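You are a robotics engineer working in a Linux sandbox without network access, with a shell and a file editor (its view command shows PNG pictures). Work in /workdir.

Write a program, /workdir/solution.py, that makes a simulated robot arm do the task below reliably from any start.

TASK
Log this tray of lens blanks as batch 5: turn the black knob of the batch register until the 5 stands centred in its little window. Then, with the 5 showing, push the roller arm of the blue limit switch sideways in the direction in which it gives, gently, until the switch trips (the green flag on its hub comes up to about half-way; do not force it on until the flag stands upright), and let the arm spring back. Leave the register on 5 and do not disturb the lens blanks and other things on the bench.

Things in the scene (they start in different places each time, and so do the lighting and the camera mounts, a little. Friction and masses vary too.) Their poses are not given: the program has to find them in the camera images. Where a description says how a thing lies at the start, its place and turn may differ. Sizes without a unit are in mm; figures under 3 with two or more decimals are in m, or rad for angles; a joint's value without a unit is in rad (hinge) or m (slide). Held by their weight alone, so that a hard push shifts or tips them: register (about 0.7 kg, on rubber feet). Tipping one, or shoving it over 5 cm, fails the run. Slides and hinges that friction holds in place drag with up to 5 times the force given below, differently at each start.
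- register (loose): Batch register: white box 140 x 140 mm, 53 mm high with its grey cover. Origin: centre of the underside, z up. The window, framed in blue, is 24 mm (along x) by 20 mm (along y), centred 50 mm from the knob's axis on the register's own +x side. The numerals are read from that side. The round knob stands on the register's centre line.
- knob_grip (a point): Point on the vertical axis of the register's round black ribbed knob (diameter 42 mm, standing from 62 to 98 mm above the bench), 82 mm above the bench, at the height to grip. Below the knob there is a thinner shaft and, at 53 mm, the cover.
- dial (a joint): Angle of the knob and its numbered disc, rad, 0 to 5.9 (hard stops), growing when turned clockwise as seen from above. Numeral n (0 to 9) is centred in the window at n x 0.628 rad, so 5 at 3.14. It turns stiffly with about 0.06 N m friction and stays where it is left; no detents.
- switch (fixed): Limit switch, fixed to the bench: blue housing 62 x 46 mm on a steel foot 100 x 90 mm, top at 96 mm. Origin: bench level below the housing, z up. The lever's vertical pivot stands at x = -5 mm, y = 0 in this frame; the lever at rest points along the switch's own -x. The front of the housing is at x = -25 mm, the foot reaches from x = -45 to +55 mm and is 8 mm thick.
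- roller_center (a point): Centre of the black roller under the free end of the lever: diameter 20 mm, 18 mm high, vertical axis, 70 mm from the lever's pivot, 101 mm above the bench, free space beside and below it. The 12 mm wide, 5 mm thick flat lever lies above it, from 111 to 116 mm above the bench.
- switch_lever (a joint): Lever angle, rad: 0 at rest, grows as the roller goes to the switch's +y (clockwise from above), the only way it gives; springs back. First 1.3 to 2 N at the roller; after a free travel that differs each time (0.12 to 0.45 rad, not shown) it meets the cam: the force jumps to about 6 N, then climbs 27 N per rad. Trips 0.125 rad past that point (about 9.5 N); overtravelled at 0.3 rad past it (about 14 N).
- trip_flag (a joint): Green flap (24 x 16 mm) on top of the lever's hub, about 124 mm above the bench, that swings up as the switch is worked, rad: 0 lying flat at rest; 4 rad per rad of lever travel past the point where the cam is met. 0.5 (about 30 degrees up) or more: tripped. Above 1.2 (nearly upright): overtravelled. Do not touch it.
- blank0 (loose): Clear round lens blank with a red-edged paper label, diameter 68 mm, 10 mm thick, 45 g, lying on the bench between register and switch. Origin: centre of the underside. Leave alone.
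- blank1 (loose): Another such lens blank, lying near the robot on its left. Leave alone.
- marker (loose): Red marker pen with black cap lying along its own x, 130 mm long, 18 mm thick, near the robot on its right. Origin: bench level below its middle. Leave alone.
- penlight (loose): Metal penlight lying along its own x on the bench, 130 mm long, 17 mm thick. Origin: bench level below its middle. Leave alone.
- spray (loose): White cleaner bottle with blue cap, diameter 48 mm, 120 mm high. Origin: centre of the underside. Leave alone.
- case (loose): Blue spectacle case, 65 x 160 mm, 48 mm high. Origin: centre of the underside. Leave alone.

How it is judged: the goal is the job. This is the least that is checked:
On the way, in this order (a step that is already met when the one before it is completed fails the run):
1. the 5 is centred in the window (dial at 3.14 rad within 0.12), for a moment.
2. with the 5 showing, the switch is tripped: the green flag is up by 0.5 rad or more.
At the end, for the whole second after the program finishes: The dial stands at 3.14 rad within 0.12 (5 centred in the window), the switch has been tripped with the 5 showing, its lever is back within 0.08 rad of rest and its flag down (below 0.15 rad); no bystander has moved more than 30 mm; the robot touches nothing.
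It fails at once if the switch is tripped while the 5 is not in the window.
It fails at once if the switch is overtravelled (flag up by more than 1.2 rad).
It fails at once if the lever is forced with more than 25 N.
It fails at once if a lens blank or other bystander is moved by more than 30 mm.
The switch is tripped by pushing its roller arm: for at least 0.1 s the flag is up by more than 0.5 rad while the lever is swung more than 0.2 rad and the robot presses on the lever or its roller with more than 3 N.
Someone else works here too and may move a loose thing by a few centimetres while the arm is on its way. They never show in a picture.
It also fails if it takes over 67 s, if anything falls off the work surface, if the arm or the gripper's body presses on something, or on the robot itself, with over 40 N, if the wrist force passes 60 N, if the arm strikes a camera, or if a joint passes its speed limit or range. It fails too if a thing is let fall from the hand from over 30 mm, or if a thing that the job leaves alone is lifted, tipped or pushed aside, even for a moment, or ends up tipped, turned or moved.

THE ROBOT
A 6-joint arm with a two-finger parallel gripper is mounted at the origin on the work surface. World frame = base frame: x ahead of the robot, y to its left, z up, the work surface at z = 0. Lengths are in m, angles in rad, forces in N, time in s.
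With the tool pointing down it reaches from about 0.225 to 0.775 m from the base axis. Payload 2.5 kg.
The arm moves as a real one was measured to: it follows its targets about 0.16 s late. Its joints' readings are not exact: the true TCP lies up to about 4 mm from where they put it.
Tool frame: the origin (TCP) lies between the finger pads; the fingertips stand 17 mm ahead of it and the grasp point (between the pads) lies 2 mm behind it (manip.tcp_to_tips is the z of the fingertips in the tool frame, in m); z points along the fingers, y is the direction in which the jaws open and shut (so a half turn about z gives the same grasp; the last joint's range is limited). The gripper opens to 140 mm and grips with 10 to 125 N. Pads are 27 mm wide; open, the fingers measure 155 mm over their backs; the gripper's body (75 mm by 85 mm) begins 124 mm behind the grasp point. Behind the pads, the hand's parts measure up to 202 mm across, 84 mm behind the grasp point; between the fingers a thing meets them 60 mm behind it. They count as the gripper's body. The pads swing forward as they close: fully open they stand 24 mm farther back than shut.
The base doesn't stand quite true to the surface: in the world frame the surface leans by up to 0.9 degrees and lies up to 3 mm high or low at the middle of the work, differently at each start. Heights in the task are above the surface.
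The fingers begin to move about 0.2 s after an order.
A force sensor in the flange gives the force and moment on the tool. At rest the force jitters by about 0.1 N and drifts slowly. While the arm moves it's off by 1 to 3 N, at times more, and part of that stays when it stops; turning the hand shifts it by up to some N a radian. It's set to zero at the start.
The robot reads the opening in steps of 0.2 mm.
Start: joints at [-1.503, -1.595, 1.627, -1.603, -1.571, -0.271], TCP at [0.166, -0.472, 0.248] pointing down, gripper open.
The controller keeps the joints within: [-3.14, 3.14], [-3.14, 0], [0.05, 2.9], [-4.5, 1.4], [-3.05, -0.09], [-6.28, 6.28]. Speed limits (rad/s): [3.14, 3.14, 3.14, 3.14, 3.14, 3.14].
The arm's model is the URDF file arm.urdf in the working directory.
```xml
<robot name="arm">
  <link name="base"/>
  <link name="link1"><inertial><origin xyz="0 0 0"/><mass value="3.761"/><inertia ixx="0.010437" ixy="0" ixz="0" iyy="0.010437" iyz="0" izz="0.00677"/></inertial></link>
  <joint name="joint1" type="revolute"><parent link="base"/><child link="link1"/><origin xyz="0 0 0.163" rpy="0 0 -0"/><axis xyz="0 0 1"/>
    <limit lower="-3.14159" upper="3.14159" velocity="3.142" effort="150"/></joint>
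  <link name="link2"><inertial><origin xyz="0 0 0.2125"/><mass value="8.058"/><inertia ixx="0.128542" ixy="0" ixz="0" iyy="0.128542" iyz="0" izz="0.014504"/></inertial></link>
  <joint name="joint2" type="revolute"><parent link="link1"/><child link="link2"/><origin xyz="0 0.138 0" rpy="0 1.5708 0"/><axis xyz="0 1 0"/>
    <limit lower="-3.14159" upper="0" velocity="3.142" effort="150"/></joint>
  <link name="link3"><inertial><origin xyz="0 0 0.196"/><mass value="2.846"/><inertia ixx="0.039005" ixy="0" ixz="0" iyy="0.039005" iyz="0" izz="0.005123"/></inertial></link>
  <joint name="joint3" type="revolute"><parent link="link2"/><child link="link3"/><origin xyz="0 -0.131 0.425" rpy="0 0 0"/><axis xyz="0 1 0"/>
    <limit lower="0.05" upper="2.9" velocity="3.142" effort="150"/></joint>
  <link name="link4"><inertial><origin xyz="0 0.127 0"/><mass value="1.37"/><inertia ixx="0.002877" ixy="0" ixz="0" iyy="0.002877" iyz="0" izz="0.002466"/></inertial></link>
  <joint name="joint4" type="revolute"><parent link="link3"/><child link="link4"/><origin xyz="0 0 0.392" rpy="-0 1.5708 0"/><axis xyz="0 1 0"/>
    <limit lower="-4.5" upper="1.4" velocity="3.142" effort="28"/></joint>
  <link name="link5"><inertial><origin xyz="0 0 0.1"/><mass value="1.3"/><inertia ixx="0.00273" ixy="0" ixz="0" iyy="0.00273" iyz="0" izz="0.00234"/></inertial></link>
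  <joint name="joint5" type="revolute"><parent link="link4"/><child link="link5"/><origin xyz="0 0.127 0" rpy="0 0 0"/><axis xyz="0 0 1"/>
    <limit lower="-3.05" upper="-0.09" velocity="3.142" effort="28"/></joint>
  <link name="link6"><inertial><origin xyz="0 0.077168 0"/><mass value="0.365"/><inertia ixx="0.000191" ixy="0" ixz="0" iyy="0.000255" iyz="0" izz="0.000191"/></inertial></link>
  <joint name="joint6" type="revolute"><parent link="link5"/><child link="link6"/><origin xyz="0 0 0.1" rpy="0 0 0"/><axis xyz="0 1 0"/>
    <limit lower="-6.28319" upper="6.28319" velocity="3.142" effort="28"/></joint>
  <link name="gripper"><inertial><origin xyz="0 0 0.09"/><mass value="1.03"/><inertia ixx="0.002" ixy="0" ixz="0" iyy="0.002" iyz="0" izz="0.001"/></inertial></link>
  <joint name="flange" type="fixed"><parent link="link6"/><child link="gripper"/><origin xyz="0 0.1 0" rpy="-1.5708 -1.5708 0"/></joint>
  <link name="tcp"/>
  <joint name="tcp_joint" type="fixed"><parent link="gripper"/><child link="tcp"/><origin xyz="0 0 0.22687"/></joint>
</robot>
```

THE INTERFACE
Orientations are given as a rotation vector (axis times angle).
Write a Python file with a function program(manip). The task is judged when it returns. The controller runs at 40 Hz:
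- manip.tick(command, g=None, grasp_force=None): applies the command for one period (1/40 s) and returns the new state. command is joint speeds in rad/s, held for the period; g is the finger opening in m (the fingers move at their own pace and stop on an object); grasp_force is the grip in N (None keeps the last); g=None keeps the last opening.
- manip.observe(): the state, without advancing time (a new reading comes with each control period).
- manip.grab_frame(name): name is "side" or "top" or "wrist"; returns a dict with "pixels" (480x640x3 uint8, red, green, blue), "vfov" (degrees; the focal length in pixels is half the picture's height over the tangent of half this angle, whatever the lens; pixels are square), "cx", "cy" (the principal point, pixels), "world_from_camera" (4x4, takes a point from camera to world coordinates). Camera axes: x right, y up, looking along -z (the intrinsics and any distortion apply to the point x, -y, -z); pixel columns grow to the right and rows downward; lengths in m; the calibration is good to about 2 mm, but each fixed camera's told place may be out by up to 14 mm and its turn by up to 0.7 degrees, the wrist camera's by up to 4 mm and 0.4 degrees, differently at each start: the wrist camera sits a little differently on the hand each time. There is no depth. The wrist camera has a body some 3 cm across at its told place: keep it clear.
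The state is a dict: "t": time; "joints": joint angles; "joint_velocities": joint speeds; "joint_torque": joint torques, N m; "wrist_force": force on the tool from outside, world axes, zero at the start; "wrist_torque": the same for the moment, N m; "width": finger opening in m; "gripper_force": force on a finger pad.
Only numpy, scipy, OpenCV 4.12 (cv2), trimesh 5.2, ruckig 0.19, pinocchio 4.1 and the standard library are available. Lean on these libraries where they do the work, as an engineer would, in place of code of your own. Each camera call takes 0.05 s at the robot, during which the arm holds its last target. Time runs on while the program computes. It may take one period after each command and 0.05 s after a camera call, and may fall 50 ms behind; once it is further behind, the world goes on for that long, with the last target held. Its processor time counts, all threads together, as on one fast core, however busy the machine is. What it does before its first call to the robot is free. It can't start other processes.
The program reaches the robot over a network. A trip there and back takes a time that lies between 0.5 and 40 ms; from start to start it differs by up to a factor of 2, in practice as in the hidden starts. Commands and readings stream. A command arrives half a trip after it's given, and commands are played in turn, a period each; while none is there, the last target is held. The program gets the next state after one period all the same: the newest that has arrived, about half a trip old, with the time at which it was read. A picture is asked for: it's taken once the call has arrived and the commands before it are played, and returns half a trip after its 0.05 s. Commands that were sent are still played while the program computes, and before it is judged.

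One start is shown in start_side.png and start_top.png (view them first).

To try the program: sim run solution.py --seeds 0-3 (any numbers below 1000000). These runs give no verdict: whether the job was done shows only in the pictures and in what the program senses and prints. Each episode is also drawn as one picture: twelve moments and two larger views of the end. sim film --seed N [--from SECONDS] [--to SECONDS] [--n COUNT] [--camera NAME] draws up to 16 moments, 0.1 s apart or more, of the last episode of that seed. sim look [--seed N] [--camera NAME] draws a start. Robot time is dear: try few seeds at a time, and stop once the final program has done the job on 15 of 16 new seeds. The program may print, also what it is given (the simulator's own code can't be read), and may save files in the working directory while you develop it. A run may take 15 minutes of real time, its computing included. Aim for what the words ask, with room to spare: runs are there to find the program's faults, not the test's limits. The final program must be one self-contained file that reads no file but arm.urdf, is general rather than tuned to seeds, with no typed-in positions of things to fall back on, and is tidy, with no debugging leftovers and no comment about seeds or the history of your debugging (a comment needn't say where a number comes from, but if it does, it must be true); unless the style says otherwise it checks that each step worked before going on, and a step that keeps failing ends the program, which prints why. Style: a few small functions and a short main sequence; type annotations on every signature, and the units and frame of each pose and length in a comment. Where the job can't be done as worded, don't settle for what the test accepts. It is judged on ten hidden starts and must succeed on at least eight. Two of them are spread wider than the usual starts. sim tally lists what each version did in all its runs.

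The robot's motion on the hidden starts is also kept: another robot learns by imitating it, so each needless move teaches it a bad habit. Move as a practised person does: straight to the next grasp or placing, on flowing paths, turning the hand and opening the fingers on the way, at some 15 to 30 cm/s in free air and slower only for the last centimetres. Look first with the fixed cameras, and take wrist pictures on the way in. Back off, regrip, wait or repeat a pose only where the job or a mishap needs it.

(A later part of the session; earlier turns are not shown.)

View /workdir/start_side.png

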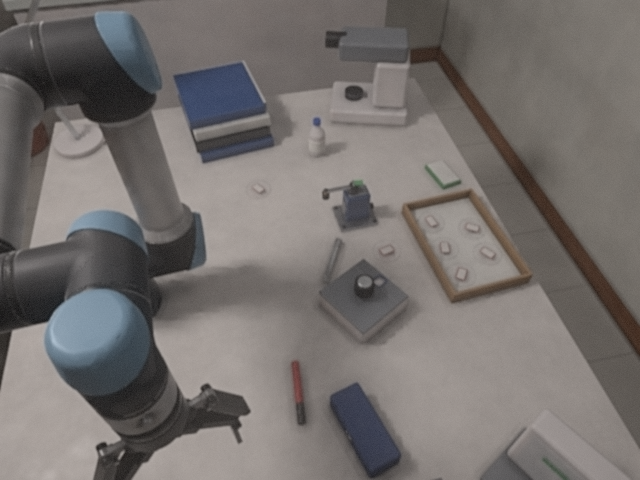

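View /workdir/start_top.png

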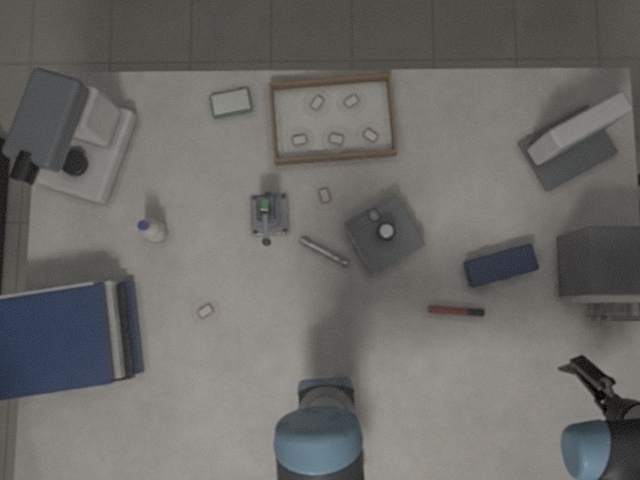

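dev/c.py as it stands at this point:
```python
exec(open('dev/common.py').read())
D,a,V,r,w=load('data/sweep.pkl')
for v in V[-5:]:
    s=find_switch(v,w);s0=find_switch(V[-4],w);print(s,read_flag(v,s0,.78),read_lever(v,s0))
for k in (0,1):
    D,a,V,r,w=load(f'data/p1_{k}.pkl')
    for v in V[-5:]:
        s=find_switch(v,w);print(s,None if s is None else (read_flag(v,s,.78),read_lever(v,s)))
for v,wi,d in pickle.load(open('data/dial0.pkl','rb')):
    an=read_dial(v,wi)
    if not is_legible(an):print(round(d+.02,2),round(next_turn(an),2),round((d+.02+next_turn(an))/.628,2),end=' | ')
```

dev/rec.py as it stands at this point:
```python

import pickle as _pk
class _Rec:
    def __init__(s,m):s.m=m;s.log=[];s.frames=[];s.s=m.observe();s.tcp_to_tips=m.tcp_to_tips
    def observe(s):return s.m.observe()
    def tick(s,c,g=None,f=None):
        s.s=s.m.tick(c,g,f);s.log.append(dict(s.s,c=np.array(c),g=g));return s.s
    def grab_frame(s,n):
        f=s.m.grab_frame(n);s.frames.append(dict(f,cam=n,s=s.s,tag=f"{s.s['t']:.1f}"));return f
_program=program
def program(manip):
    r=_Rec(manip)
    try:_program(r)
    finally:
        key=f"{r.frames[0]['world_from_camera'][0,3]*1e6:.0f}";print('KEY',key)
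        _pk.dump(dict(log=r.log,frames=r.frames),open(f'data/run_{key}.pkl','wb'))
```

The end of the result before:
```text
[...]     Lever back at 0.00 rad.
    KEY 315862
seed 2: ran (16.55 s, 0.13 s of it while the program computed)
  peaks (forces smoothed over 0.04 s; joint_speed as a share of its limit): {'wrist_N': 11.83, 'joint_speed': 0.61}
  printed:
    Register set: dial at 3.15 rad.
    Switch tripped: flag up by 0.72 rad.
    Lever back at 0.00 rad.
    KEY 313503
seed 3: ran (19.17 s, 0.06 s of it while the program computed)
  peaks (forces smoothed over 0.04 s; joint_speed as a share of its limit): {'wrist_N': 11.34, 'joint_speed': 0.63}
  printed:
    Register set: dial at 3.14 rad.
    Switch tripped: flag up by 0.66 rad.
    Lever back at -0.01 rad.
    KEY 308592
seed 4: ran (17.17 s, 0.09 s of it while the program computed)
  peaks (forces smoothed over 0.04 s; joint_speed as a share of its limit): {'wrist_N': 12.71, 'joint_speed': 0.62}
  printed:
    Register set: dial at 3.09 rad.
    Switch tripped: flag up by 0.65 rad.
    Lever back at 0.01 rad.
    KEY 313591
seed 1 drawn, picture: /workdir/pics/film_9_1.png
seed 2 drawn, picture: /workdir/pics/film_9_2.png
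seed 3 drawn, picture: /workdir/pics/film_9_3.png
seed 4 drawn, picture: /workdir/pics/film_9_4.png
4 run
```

```bash
cd /workdir; cat > dev/an.py <<'E'
exec(open('dev/common.py').read())
rows=[];plots=[]
def plot(t,ys,cols,lo,hi,W=950,H=150,T=22,marks=()):
    im=np.full((H,W,3),255,np.uint8)
    for k in range(T):cv2.line(im,(int(k/T*W),0),(int(k/T*W),H),(225,225,225))
    for m in marks:cv2.line(im,(int(m/T*W),H-12),(int(m/T*W),H),(0,0,0),2)
    y0=int(H-(0-lo)/(hi-lo)*H);cv2.line(im,(0,y0),(W,y0),(170,170,170))
    for y,c in zip(ys,cols):cv2.polylines(im,[np.c_[t/T*W,H-(y-lo)/(hi-lo)*H].astype(np.int32)],False,c,1,cv2.LINE_AA)
    return cv2.rectangle(im,(0,0),(W-1,H-1),(0,0,0))
for key in sys.argv[1:]:
    D,a,V,r,w=load(f'data/run_{key}.pkl');print('==',key,r,w);ims=[];sw=None
    for v in V:
        a.state=v.f['s'];h=a.pose()
        if v.f['s']['width']>.03:
            k=find_knob(v,r);wi=None if k is None else find_window(v,k);an=None if wi is None else read_dial(v,wi)
            print(v.f['tag'],'hand',h.round(3),'knob',None if k is None else k[:3],None if wi is None else (round(wi[3],3),an[:1],is_legible(an)),round(v.f['s']['width'],3))
            if k is not None:r=k
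            if wi is not None:ims.append(patch(v,wi,.05,.054,.017,130))
        else:
            s=find_switch(v,w);sw=s if s is not None and (sw is None or h[2]>.14) else sw
            print(v.f['tag'],'hand',h.round(3),'sw',s,None if sw is None else (read_flag(v,sw,.78),round(read_lever(v,sw),2),round(lever_angle(sw,h),3)))
            if sw is not None and h[2]<.125:ims.append(patch(v,sw+[0,0,0,FLAG_SKEW],.008,.124,.025,130))
    rows+=(ims+[ims[0]*0]*12)[:12]
    L=D['log'];t=np.array([l['t'] for l in L]);P=[]
    for l in L:a.state=l;P.append(a.pose())
    P=np.array(P);Vv=np.gradient(P,t,axis=0);F=np.array([l['wrist_force'] for l in L]);Tq=np.array([l['wrist_torque'][2] for l in L])
    mk=[v.f['s']['t'] for v in V]
    plots.append(np.hstack([plot(t,[np.linalg.norm(Vv[:,:3],axis=1),P[:,2],np.abs(Vv[:,3])/10,np.array([l['width'] for l in L])],[(0,0,255),(255,0,0),(0,160,0),(0,160,220)],0,.35,marks=mk),plot(t,[*F.T,Tq*30],[(0,0,255),(0,160,0),(255,0,0),(0,0,0)],-20,20)]))
sheet(rows,12,'m1.png');cv2.imwrite('m2.png',np.vstack(plots))
E
python dev/an.py 315862 313503 308592 313591
```

View /workdir/m1.png

View /workdir/m2.png

```text
== 315862 [ 0.612  -0.274   0.      0.5236] [ 0.584   0.3395  0.     -0.2618]
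2.1 hand [ 0.56  -0.298  0.197  0.317] knob [ 0.623  -0.3    -0.0012] (np.float64(0.515), array([1.51]), False) 0.08
2.5 hand [ 0.612 -0.282  0.177  0.485] knob [ 0.6226 -0.2995  0.0004] (np.float64(0.516), array([1.51]), False) 0.08
3.3 hand [ 0.621 -0.298  0.1    0.456] knob [ 0.6231 -0.2996  0.0013] (np.float64(0.515), array([1.51]), False) 0.08
4.3 hand [ 0.623 -0.3    0.089  0.66 ] knob [ 0.6235 -0.2995  0.0021] (np.float64(0.514), array([0.04]), True) 0.04
8.2 hand [ 0.623 -0.3    0.147 -0.718] knob [ 0.6229 -0.2998  0.0005] (np.float64(0.43), array([3.04]), True) 0.08
8.6 hand [ 0.623 -0.3    0.158 -0.351] knob [ 0.6227 -0.2999  0.0001] (np.float64(0.43), array([3.04]), True) 0.08
9.2 hand [ 0.623 -0.3    0.099 -0.274] knob [ 0.6226 -0.3002  0.0003] (np.float64(0.43), array([3.04]), True) 0.08
10.1 hand [ 0.623 -0.3    0.088 -0.347] knob [ 0.6226 -0.3002  0.0002] (np.float64(0.428), array([3.12]), True) 0.04
10.8 hand [ 0.623 -0.3    0.115 -0.37 ] knob [ 0.6227 -0.3001  0.0003] (np.float64(0.425), array([3.14]), True) 0.08
13.4 hand [ 0.52   0.279  0.185 -0.576] sw [ 0.5975  0.3204 -0.0016 -0.2988] (0.0, 0.0, np.float64(-0.707))
13.8 hand [ 0.511  0.333  0.177 -0.612] sw [ 0.5966  0.3197 -0.0006 -0.2934] (0.24870149733952582, -0.01, np.float64(0.04))
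17.0 hand [ 0.543  0.363  0.106 -0.645] sw [ 0.5964  0.3202  0.0001 -0.2879] (0.6299756048493526, 0.47, np.float64(0.63))
18.8 hand [ 0.516  0.311  0.184 -0.645] sw [ 0.5971  0.3199 -0.001  -0.2923] (0.0, -0.01, np.float64(-0.25))
== 313503 [ 0.576   0.104   0.     -0.6981] [ 0.6213 -0.2456  0.     -0.1571]
2.9 hand [ 0.537  0.048  0.196 -0.749] knob [0.5629 0.0992 0.0027] (np.float64(-0.684), array([1.32]), True) 0.08
3.6 hand [ 0.568  0.102  0.162 -0.109] knob [0.5616 0.0986 0.0021] (np.float64(-0.675), array([1.31]), True) 0.08
4.2 hand [0.563 0.099 0.102 0.335] knob [0.5615 0.0987 0.002 ] (np.float64(-0.68), array([1.31]), True) 0.08
6.3 hand [ 0.562  0.099  0.089 -1.436] knob [0.5619 0.0995 0.0005] (np.float64(-0.693), array([3.08]), False) 0.04
6.6 hand [ 0.562  0.099  0.089 -1.515] knob [0.562  0.0996 0.0002] (np.float64(-0.693), array([3.16]), True) 0.04
7.0 hand [ 0.562  0.099  0.089 -1.512] knob [0.562  0.0996 0.0003] (np.float64(-0.691), array([3.16]), True) 0.04
7.7 hand [ 0.562  0.099  0.113 -1.493] knob [0.5618 0.0992 0.0021] (np.float64(-0.689), array([3.15]), True) 0.08
9.3 hand [ 0.547 -0.2    0.182 -0.719] sw None None
9.6 hand [ 0.543 -0.252  0.188 -0.541] sw [ 0.6063 -0.2487 -0.0011 -0.1935] (0.16576430818915985, -0.06, np.float64(-0.01))
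10.0 hand [ 0.537 -0.257  0.178 -0.518] sw [ 0.6063 -0.2486 -0.0014 -0.1945] (0.11982214050374643, -0.1, np.float64(-0.118))
13.0 hand [ 0.545 -0.214  0.106 -0.542] sw [ 0.6063 -0.248  -0.0021 -0.1955] (0.6117809011353053, 0.47, np.float64(0.555))
13.4 hand [ 0.547 -0.213  0.106 -0.542] sw [ 0.6062 -0.248  -0.0018 -0.1881] (0.7106639194246623, 0.34, np.float64(0.594))
15.2 hand [ 0.526 -0.266  0.184 -0.541] sw None (0.04185639325022538, 0.0, np.float64(-0.26))
== 308592 [ 0.526  -0.228   0.     -0.2618] [ 0.5609  0.1198  0.     -0.1047]
1.9 hand [ 0.474 -0.264  0.199 -0.402] knob [ 0.5236 -0.2183 -0.0014] (np.float64(-0.252), array([0.42]), False) 0.08
2.3 hand [ 0.524 -0.229  0.177 -0.293] knob [ 0.5217 -0.2174 -0.0042] (np.float64(-0.255), array([0.47]), False) 0.08
3.1 hand [ 0.523 -0.219  0.094 -0.312] knob [ 0.5218 -0.2183 -0.0019] (np.float64(-0.256), array([0.51]), False) 0.08
4.1 hand [ 0.522 -0.218  0.085 -0.549] knob [ 0.5223 -0.2186 -0.0007] (np.float64(-0.254), array([0.61]), True) 0.04
7.6 hand [ 0.522 -0.219  0.143 -1.507] knob [ 0.5207 -0.2177 -0.0012] (np.float64(-0.802), array([2.59]), True) 0.08
7.9 hand [ 0.522 -0.219  0.155 -1.127] knob [ 0.5204 -0.2174 -0.0019] (np.float64(-0.804), array([2.59]), True) 0.08
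8.5 hand [ 0.521 -0.218  0.097 -1.053] knob [ 0.5203 -0.2178 -0.0014] (np.float64(-0.805), array([2.59]), True) 0.08
9.7 hand [ 0.521 -0.218  0.086 -1.552] knob [ 0.5206 -0.2179 -0.0013] (np.float64(-0.806), array([3.08]), False) 0.04
10.1 hand [ 0.521 -0.218  0.086 -1.632] knob [ 0.5206 -0.2176 -0.0021] (np.float64(-0.803), array([3.17]), True) 0.04
10.5 hand [ 0.521 -0.218  0.086 -1.621] knob [ 0.5206 -0.2177 -0.0018] (np.float64(-0.803), array([3.16]), True) 0.04
11.2 hand [ 0.52  -0.218  0.114 -1.602] knob [ 0.5205 -0.2176 -0.0019] (np.float64(-0.799), array([3.14]), True) 0.08
12.6 hand [ 0.492  0.046  0.181 -0.718] sw [ 0.5616  0.1226  0.0077 -0.1768] (0.10687150785628904, -0.15, np.float64(-1.03))
13.0 hand [ 0.486  0.1    0.181 -0.509] sw [ 0.5589  0.1255  0.0023 -0.166 ] (0.08419241955599721, -0.01, np.float64(-0.346))
15.9 hand [ 0.495  0.155  0.109 -0.515] sw [ 0.5584  0.1258  0.0014 -0.1723] (None, 0.36, np.float64(0.504))
16.1 hand [ 0.495  0.155  0.109 -0.515] sw [ 0.5584  0.1259  0.0015 -0.1748] (0.657926877858254, 0.37, np.float64(0.508))
17.8 hand [ 0.48   0.106  0.187 -0.514] sw [ 0.5586  0.1251  0.0044 -0.1698] (0.2058616717320509, -0.02, np.float64(-0.253))
== 313591 [ 0.49    0.144   0.     -0.5236] [ 0.626  -0.1546  0.      0.1047]
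2.8 hand [ 0.463  0.09   0.195 -0.585] knob [0.5003 0.1421 0.0057] (np.float64(-0.542), array([1.12]), True) 0.08
3.6 hand [0.494 0.143 0.162 0.211] knob [0.499  0.1426 0.0035] (np.float64(-0.539), array([1.12]), True) 0.08
4.3 hand [0.498 0.143 0.102 0.677] knob [0.4988 0.1421 0.0025] (np.float64(-0.534), array([1.12]), True) 0.08
6.5 hand [ 0.499  0.142  0.09  -1.301] knob [0.4993 0.1406 0.0052] (np.float64(-0.595), array([3.04]), True) 0.04
6.9 hand [ 0.499  0.142  0.09  -1.381] knob [0.4992 0.1408 0.005 ] (np.float64(-0.657), array([3.06]), True) 0.04
7.3 hand [ 0.499  0.142  0.09  -1.441] knob [0.4991 0.1408 0.0048] (np.float64(-0.708), array([3.07]), True) 0.04
7.7 hand [ 0.499  0.142  0.09  -1.492] knob [0.499  0.1409 0.0045] (np.float64(-0.751), array([3.08]), True) 0.04
8.1 hand [ 0.499  0.142  0.09  -1.534] knob [0.499  0.1409 0.0046] (np.float64(-0.785), array([3.09]), True) 0.04
8.8 hand [ 0.499  0.142  0.118 -1.552] knob [0.499  0.1409 0.0047] (np.float64(-0.802), array([3.09]), True) 0.08
10.2 hand [ 0.54  -0.129  0.183 -0.534] sw [ 0.6361 -0.1598  0.0024  0.1179] (0.4607116830921633, -0.0, np.float64(0.589))
10.7 hand [ 0.552 -0.184  0.18  -0.28 ] sw [ 0.6367 -0.16    0.0042  0.1134] (0.2494313280113735, -0.0, np.float64(0.002))
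13.9 hand [ 0.572 -0.139  0.112 -0.236] sw [ 0.6365 -0.1594  0.0036  0.116 ] (0.6439169232007009, 0.5, np.float64(0.674))
15.8 hand [ 0.566 -0.201  0.19  -0.235] sw [ 0.6371 -0.1593  0.0027  0.1191] (0.0, 0.02, np.float64(-0.261))
```

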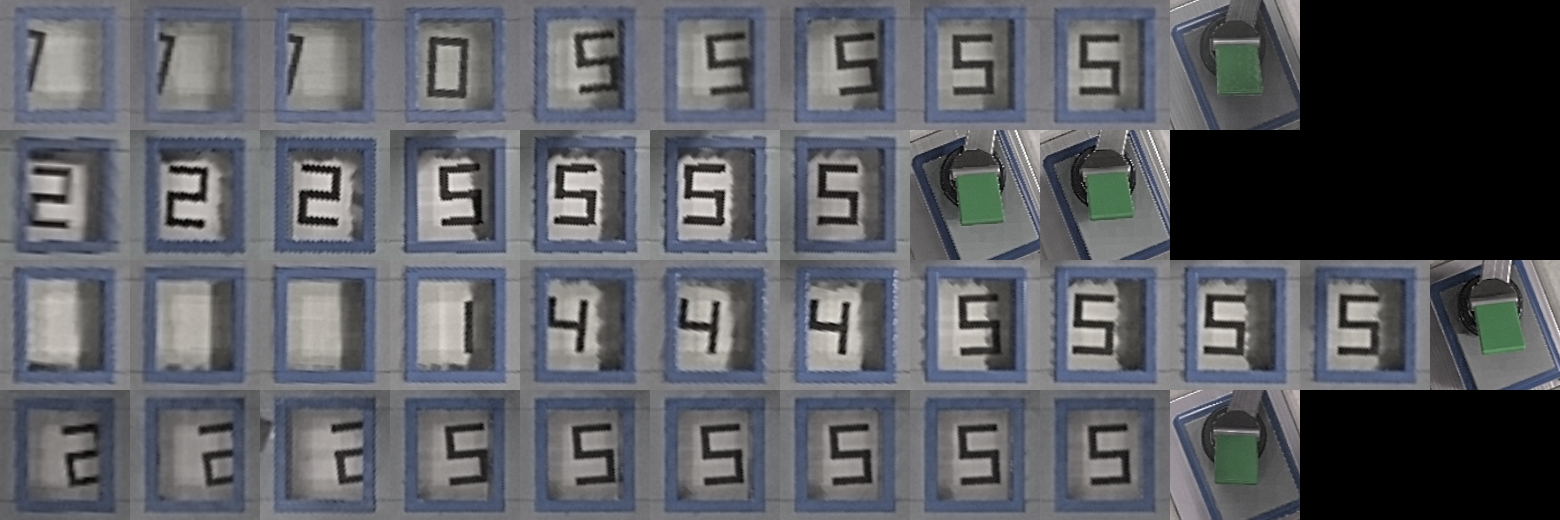

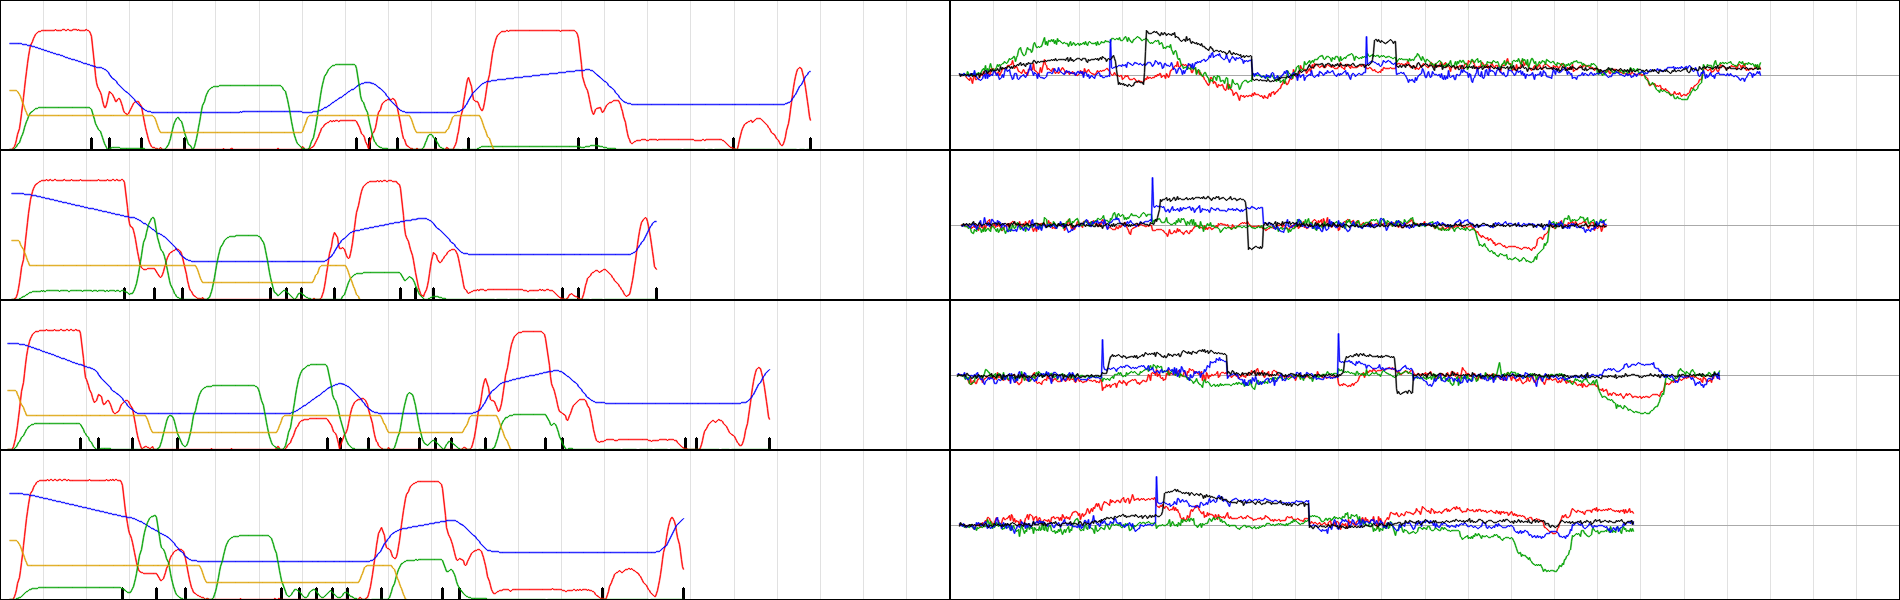

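```bash
cd /workdir; cat > dev/c.py <<'E'
exec(open('dev/common.py').read())
np.set_printoptions(precision=2,suppress=True,linewidth=170)
for key in sys.argv[1:]:
    D,a,V,r,w=load(f'data/run_{key}.pkl');L=D['log'];g=np.array([l['gripper_force']>5 and l['width']>.03 for l in L]);W=np.array([np.r_[l['wrist_force'],l['wrist_torque']] for l in L])
    ed=np.flatnonzero(np.diff(g.astype(int)));print(key)
    for i0,i1 in zip(ed[::2],ed[1::2]):
        b0=W[i0-8:i0-1].mean(0);b1=W[i1+3:i1+9].mean(0);a.state=L[i0];y0=a.pose()[3];a.state=L[i1];y1=a.pose()[3]
        for i in list(range(i0+3,i1-2,10))+[i1-4]:
            a.state=L[i];h=a.pose();u=np.clip((h[3]-y0)/(y1-y0),0,1);R=lambda t:np.kron(np.eye(2),pin.rpy.rpyToMatrix(0,0,t))
            n=W[i-1:i+3].mean(0)-((1-u)*b0+u*b1);F=n[:3];M=n[3:]+np.cross([0,0,h[2]+.227],F)
            print(f"{L[i]['t']:.2f} yaw {h[3]:.2f} z {h[2]*1e3:.1f} F",F,'M at bench',M,'w',L[i]['width'],round(L[i]['gripper_force'],1))
        print()
E
python dev/c.py 313591 308592 315862 313503
```

```text
313591
4.84 yaw 0.68 z 89.8 F [-1.92 -0.73  5.73] M at bench [0.14 0.15 0.01] w 0.04047 30.9
5.09 yaw 0.63 z 89.8 F [-2.72  0.1   5.38] M at bench [-0.07 -0.01  0.22] w 0.04047 30.9
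5.34 yaw 0.34 z 89.8 F [-3.95 -0.23  6.43] M at bench [ 0.23 -0.19  0.23] w 0.04047 31.0
5.59 yaw -0.03 z 89.9 F [-0.97  0.46  5.04] M at bench [-0.02  0.11  0.23] w 0.04047 30.8
5.84 yaw -0.41 z 89.9 F [-0.85 -1.35  5.73] M at bench [ 0.38 -0.01  0.23] w 0.04047 30.9
6.09 yaw -0.78 z 90.0 F [-0.23 -0.26  6.45] M at bench [0.22 0.32 0.23] w 0.04047 31.0
6.34 yaw -1.15 z 90.1 F [ 0.57 -1.45  6.83] M at bench [0.29 0.32 0.23] w 0.04047 31.0
6.65 yaw -1.33 z 89.9 F [ 0.72 -3.12  6.86] M at bench [0.22 0.9  0.22] w 0.04047 31.0
6.90 yaw -1.38 z 89.9 F [ 1.05 -2.86  6.48] M at bench [0.13 1.06 0.21] w 0.04047 31.0
7.20 yaw -1.41 z 89.8 F [ 0.77 -2.61  6.8 ] M at bench [0.09 1.01 0.21] w 0.04047 31.1
7.50 yaw -1.46 z 89.9 F [ 0.49 -2.13  6.58] M at bench [-0.01  0.95  0.21] w 0.04047 31.1
7.80 yaw -1.50 z 89.9 F [ 1.19 -2.15  6.08] M at bench [0.02 1.18 0.2 ] w 0.04047 31.1
8.05 yaw -1.53 z 89.8 F [ 0.77 -1.82  6.56] M at bench [-0.04  1.08  0.2 ] w 0.04047 31.1
8.20 yaw -1.55 z 89.8 F [ 0.93 -1.54  6.44] M at bench [-0.12  1.12  0.2 ] w 0.04047 31.1

308592
3.58 yaw -0.32 z 85.3 F [-1.39 -0.58  2.32] M at bench [ 0.08 -0.03  0.02] w 0.04047 31.0
3.83 yaw -0.36 z 85.3 F [-0.81  0.63  2.16] M at bench [-0.1   0.03  0.18] w 0.04047 31.0
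4.08 yaw -0.54 z 85.3 F [-0.5   0.95  3.  ] M at bench [ 0.26 -0.1   0.16] w 0.04047 31.1
4.39 yaw -0.60 z 85.3 F [-0.57  1.09  2.86] M at bench [ 0.35 -0.22  0.17] w 0.04047 31.2
4.64 yaw -0.82 z 85.3 F [1.28 2.89 2.03] M at bench [ 0.25 -0.22  0.19] w 0.04047 31.2
4.89 yaw -1.18 z 85.3 F [0.25 2.58 1.49] M at bench [ 0.13 -0.49  0.17] w 0.04047 31.4
5.14 yaw -1.56 z 85.3 F [1.33 2.47 1.52] M at bench [ 0.12 -0.3   0.17] w 0.04047 31.4
5.39 yaw -1.93 z 85.3 F [1.09 1.46 1.71] M at bench [ 0.05 -0.15  0.2 ] w 0.04047 31.2
5.64 yaw -2.31 z 85.3 F [1.64 0.17 0.33] M at bench [ 0.24 -0.07  0.19] w 0.04047 30.8
5.89 yaw -2.68 z 85.3 F [0.06 0.55 1.17] M at bench [ 0.32 -0.18  0.2 ] w 0.04047 30.8
6.14 yaw -3.00 z 85.5 F [ 0.64 -0.24  3.86] M at bench [ 0.91 -0.24  0.17] w 0.04047 30.9
6.29 yaw -3.06 z 85.5 F [ 0.8  -0.03  3.87] M at bench [ 0.85 -0.27  0.17] w 0.04047 31.0

9.04 yaw -1.05 z 85.8 F [-2.22  0.86  4.15] M at bench [ 0.19 -0.27  0.01] w 0.04047 30.8
9.29 yaw -1.10 z 85.8 F [-2.24  0.23  3.96] M at bench [ 0.42 -0.43  0.17] w 0.04047 30.8
9.54 yaw -1.39 z 85.8 F [0.19 0.52 3.64] M at bench [ 0.38 -0.26  0.18] w 0.04047 30.7
9.84 yaw -1.59 z 85.9 F [1.12 1.11 2.51] M at bench [ 0.15 -0.26  0.16] w 0.04047 30.6
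10.09 yaw -1.63 z 85.8 F [1.52 1.32 2.35] M at bench [ 0.07 -0.21  0.16] w 0.04047 30.6
10.39 yaw -1.64 z 85.8 F [0.42 1.16 1.84] M at bench [ 0.14 -0.55 -0.16] w 0.04047 30.5
10.62 yaw -1.61 z 85.8 F [0.65 1.35 2.33] M at bench [ 0.08 -0.45 -0.15] w 0.04047 30.6

315862
3.77 yaw 0.45 z 88.5 F [-1.16  0.84  2.32] M at bench [-0.05  0.04  0.01] w 0.040257 30.8
4.02 yaw 0.49 z 88.5 F [-2.17  0.93  3.07] M at bench [ 0.02 -0.26 -0.23] w 0.040257 30.8
4.27 yaw 0.66 z 88.6 F [-2.75  0.98  3.46] M at bench [ 0.06 -0.39 -0.21] w 0.040257 30.9
4.58 yaw 0.68 z 88.5 F [-2.17  0.44  3.61] M at bench [ 0.15 -0.17  0.23] w 0.040257 30.9
4.83 yaw 0.43 z 88.5 F [-1.18 -0.    3.62] M at bench [0.18 0.06 0.22] w 0.040257 30.8
5.08 yaw 0.07 z 88.5 F [-0.16 -0.05  3.  ] M at bench [-0.02  0.4   0.24] w 0.040257 30.8
5.33 yaw -0.31 z 88.6 F [ 2.84 -3.07  1.49] M at bench [0.17 0.83 0.22] w 0.040257 30.7
5.58 yaw -0.68 z 88.7 F [ 2.79 -3.51  2.83] M at bench [0.13 1.32 0.23] w 0.040257 30.8
5.83 yaw -1.06 z 88.8 F [ 1.97 -4.18  3.94] M at bench [0.53 1.52 0.22] w 0.040257 30.9
6.08 yaw -1.43 z 88.8 F [ 1.39 -4.04  5.26] M at bench [0.72 1.55 0.2 ] w 0.040257 31.0
6.33 yaw -1.81 z 88.8 F [ 0.28 -3.49  4.23] M at bench [0.81 1.11 0.21] w 0.040257 31.0
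6.58 yaw -2.18 z 88.7 F [-0.17 -2.72  4.36] M at bench [0.32 0.82 0.22] w 0.040257 31.0
6.83 yaw -2.41 z 88.7 F [-0.53 -1.59  3.43] M at bench [-0.03  0.51  0.21] w 0.040257 30.9
6.88 yaw -2.42 z 88.7 F [-0.46 -1.62  3.47] M at bench [-0.01  0.51  0.21] w 0.040257 30.9

9.70 yaw -0.27 z 87.6 F [-0.62  0.66  3.02] M at bench [-0.19  0.23  0.01] w 0.04047 30.8
9.95 yaw -0.31 z 87.6 F [-1.69  0.49  2.27] M at bench [-0.14 -0.07  0.22] w 0.04047 30.8
10.25 yaw -0.37 z 87.5 F [-1.13  0.32  2.5 ] M at bench [-0.08  0.1   0.22] w 0.04047 30.8
10.22 yaw -0.37 z 87.6 F [-1.02  0.33  2.64] M at bench [-0.08  0.13  0.22] w 0.04047 30.8

313503
4.74 yaw 0.34 z 89.3 F [-1.18 -1.47  4.13] M at bench [0.23 0.15 0.02] w 0.04047 30.9
4.99 yaw 0.29 z 89.3 F [-2.09 -1.6   3.16] M at bench [ 0.33 -0.13  0.23] w 0.04047 30.9
5.24 yaw -0.00 z 89.3 F [-1.35 -1.26  3.32] M at bench [0.45 0.14 0.23] w 0.04047 31.0
5.49 yaw -0.37 z 89.3 F [-1.5  -1.12  3.97] M at bench [ 0.56 -0.02  0.23] w 0.04047 31.1
5.74 yaw -0.75 z 89.3 F [ 0.28 -0.98  3.77] M at bench [0.56 0.42 0.23] w 0.04047 31.0
5.99 yaw -1.12 z 89.3 F [0.02 0.18 3.36] M at bench [0.21 0.31 0.24] w 0.04047 30.8
6.24 yaw -1.42 z 89.3 F [ 1.18 -0.72  3.57] M at bench [0.56 0.75 0.23] w 0.04047 30.8
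6.54 yaw -1.49 z 89.3 F [ 0.49 -0.27  3.69] M at bench [0.44 0.54 0.22] w 0.04047 30.7
6.84 yaw -1.53 z 89.3 F [1.54 0.05 3.9 ] M at bench [0.36 0.89 0.12] w 0.04047 30.7
7.14 yaw -1.50 z 89.3 F [0.66 0.09 4.11] M at bench [ 0.39  0.61 -0.21] w 0.04047 30.7
7.14 yaw -1.50 z 89.3 F [0.66 0.09 4.11] M at bench [ 0.39  0.61 -0.21] w 0.04047 30.7
```

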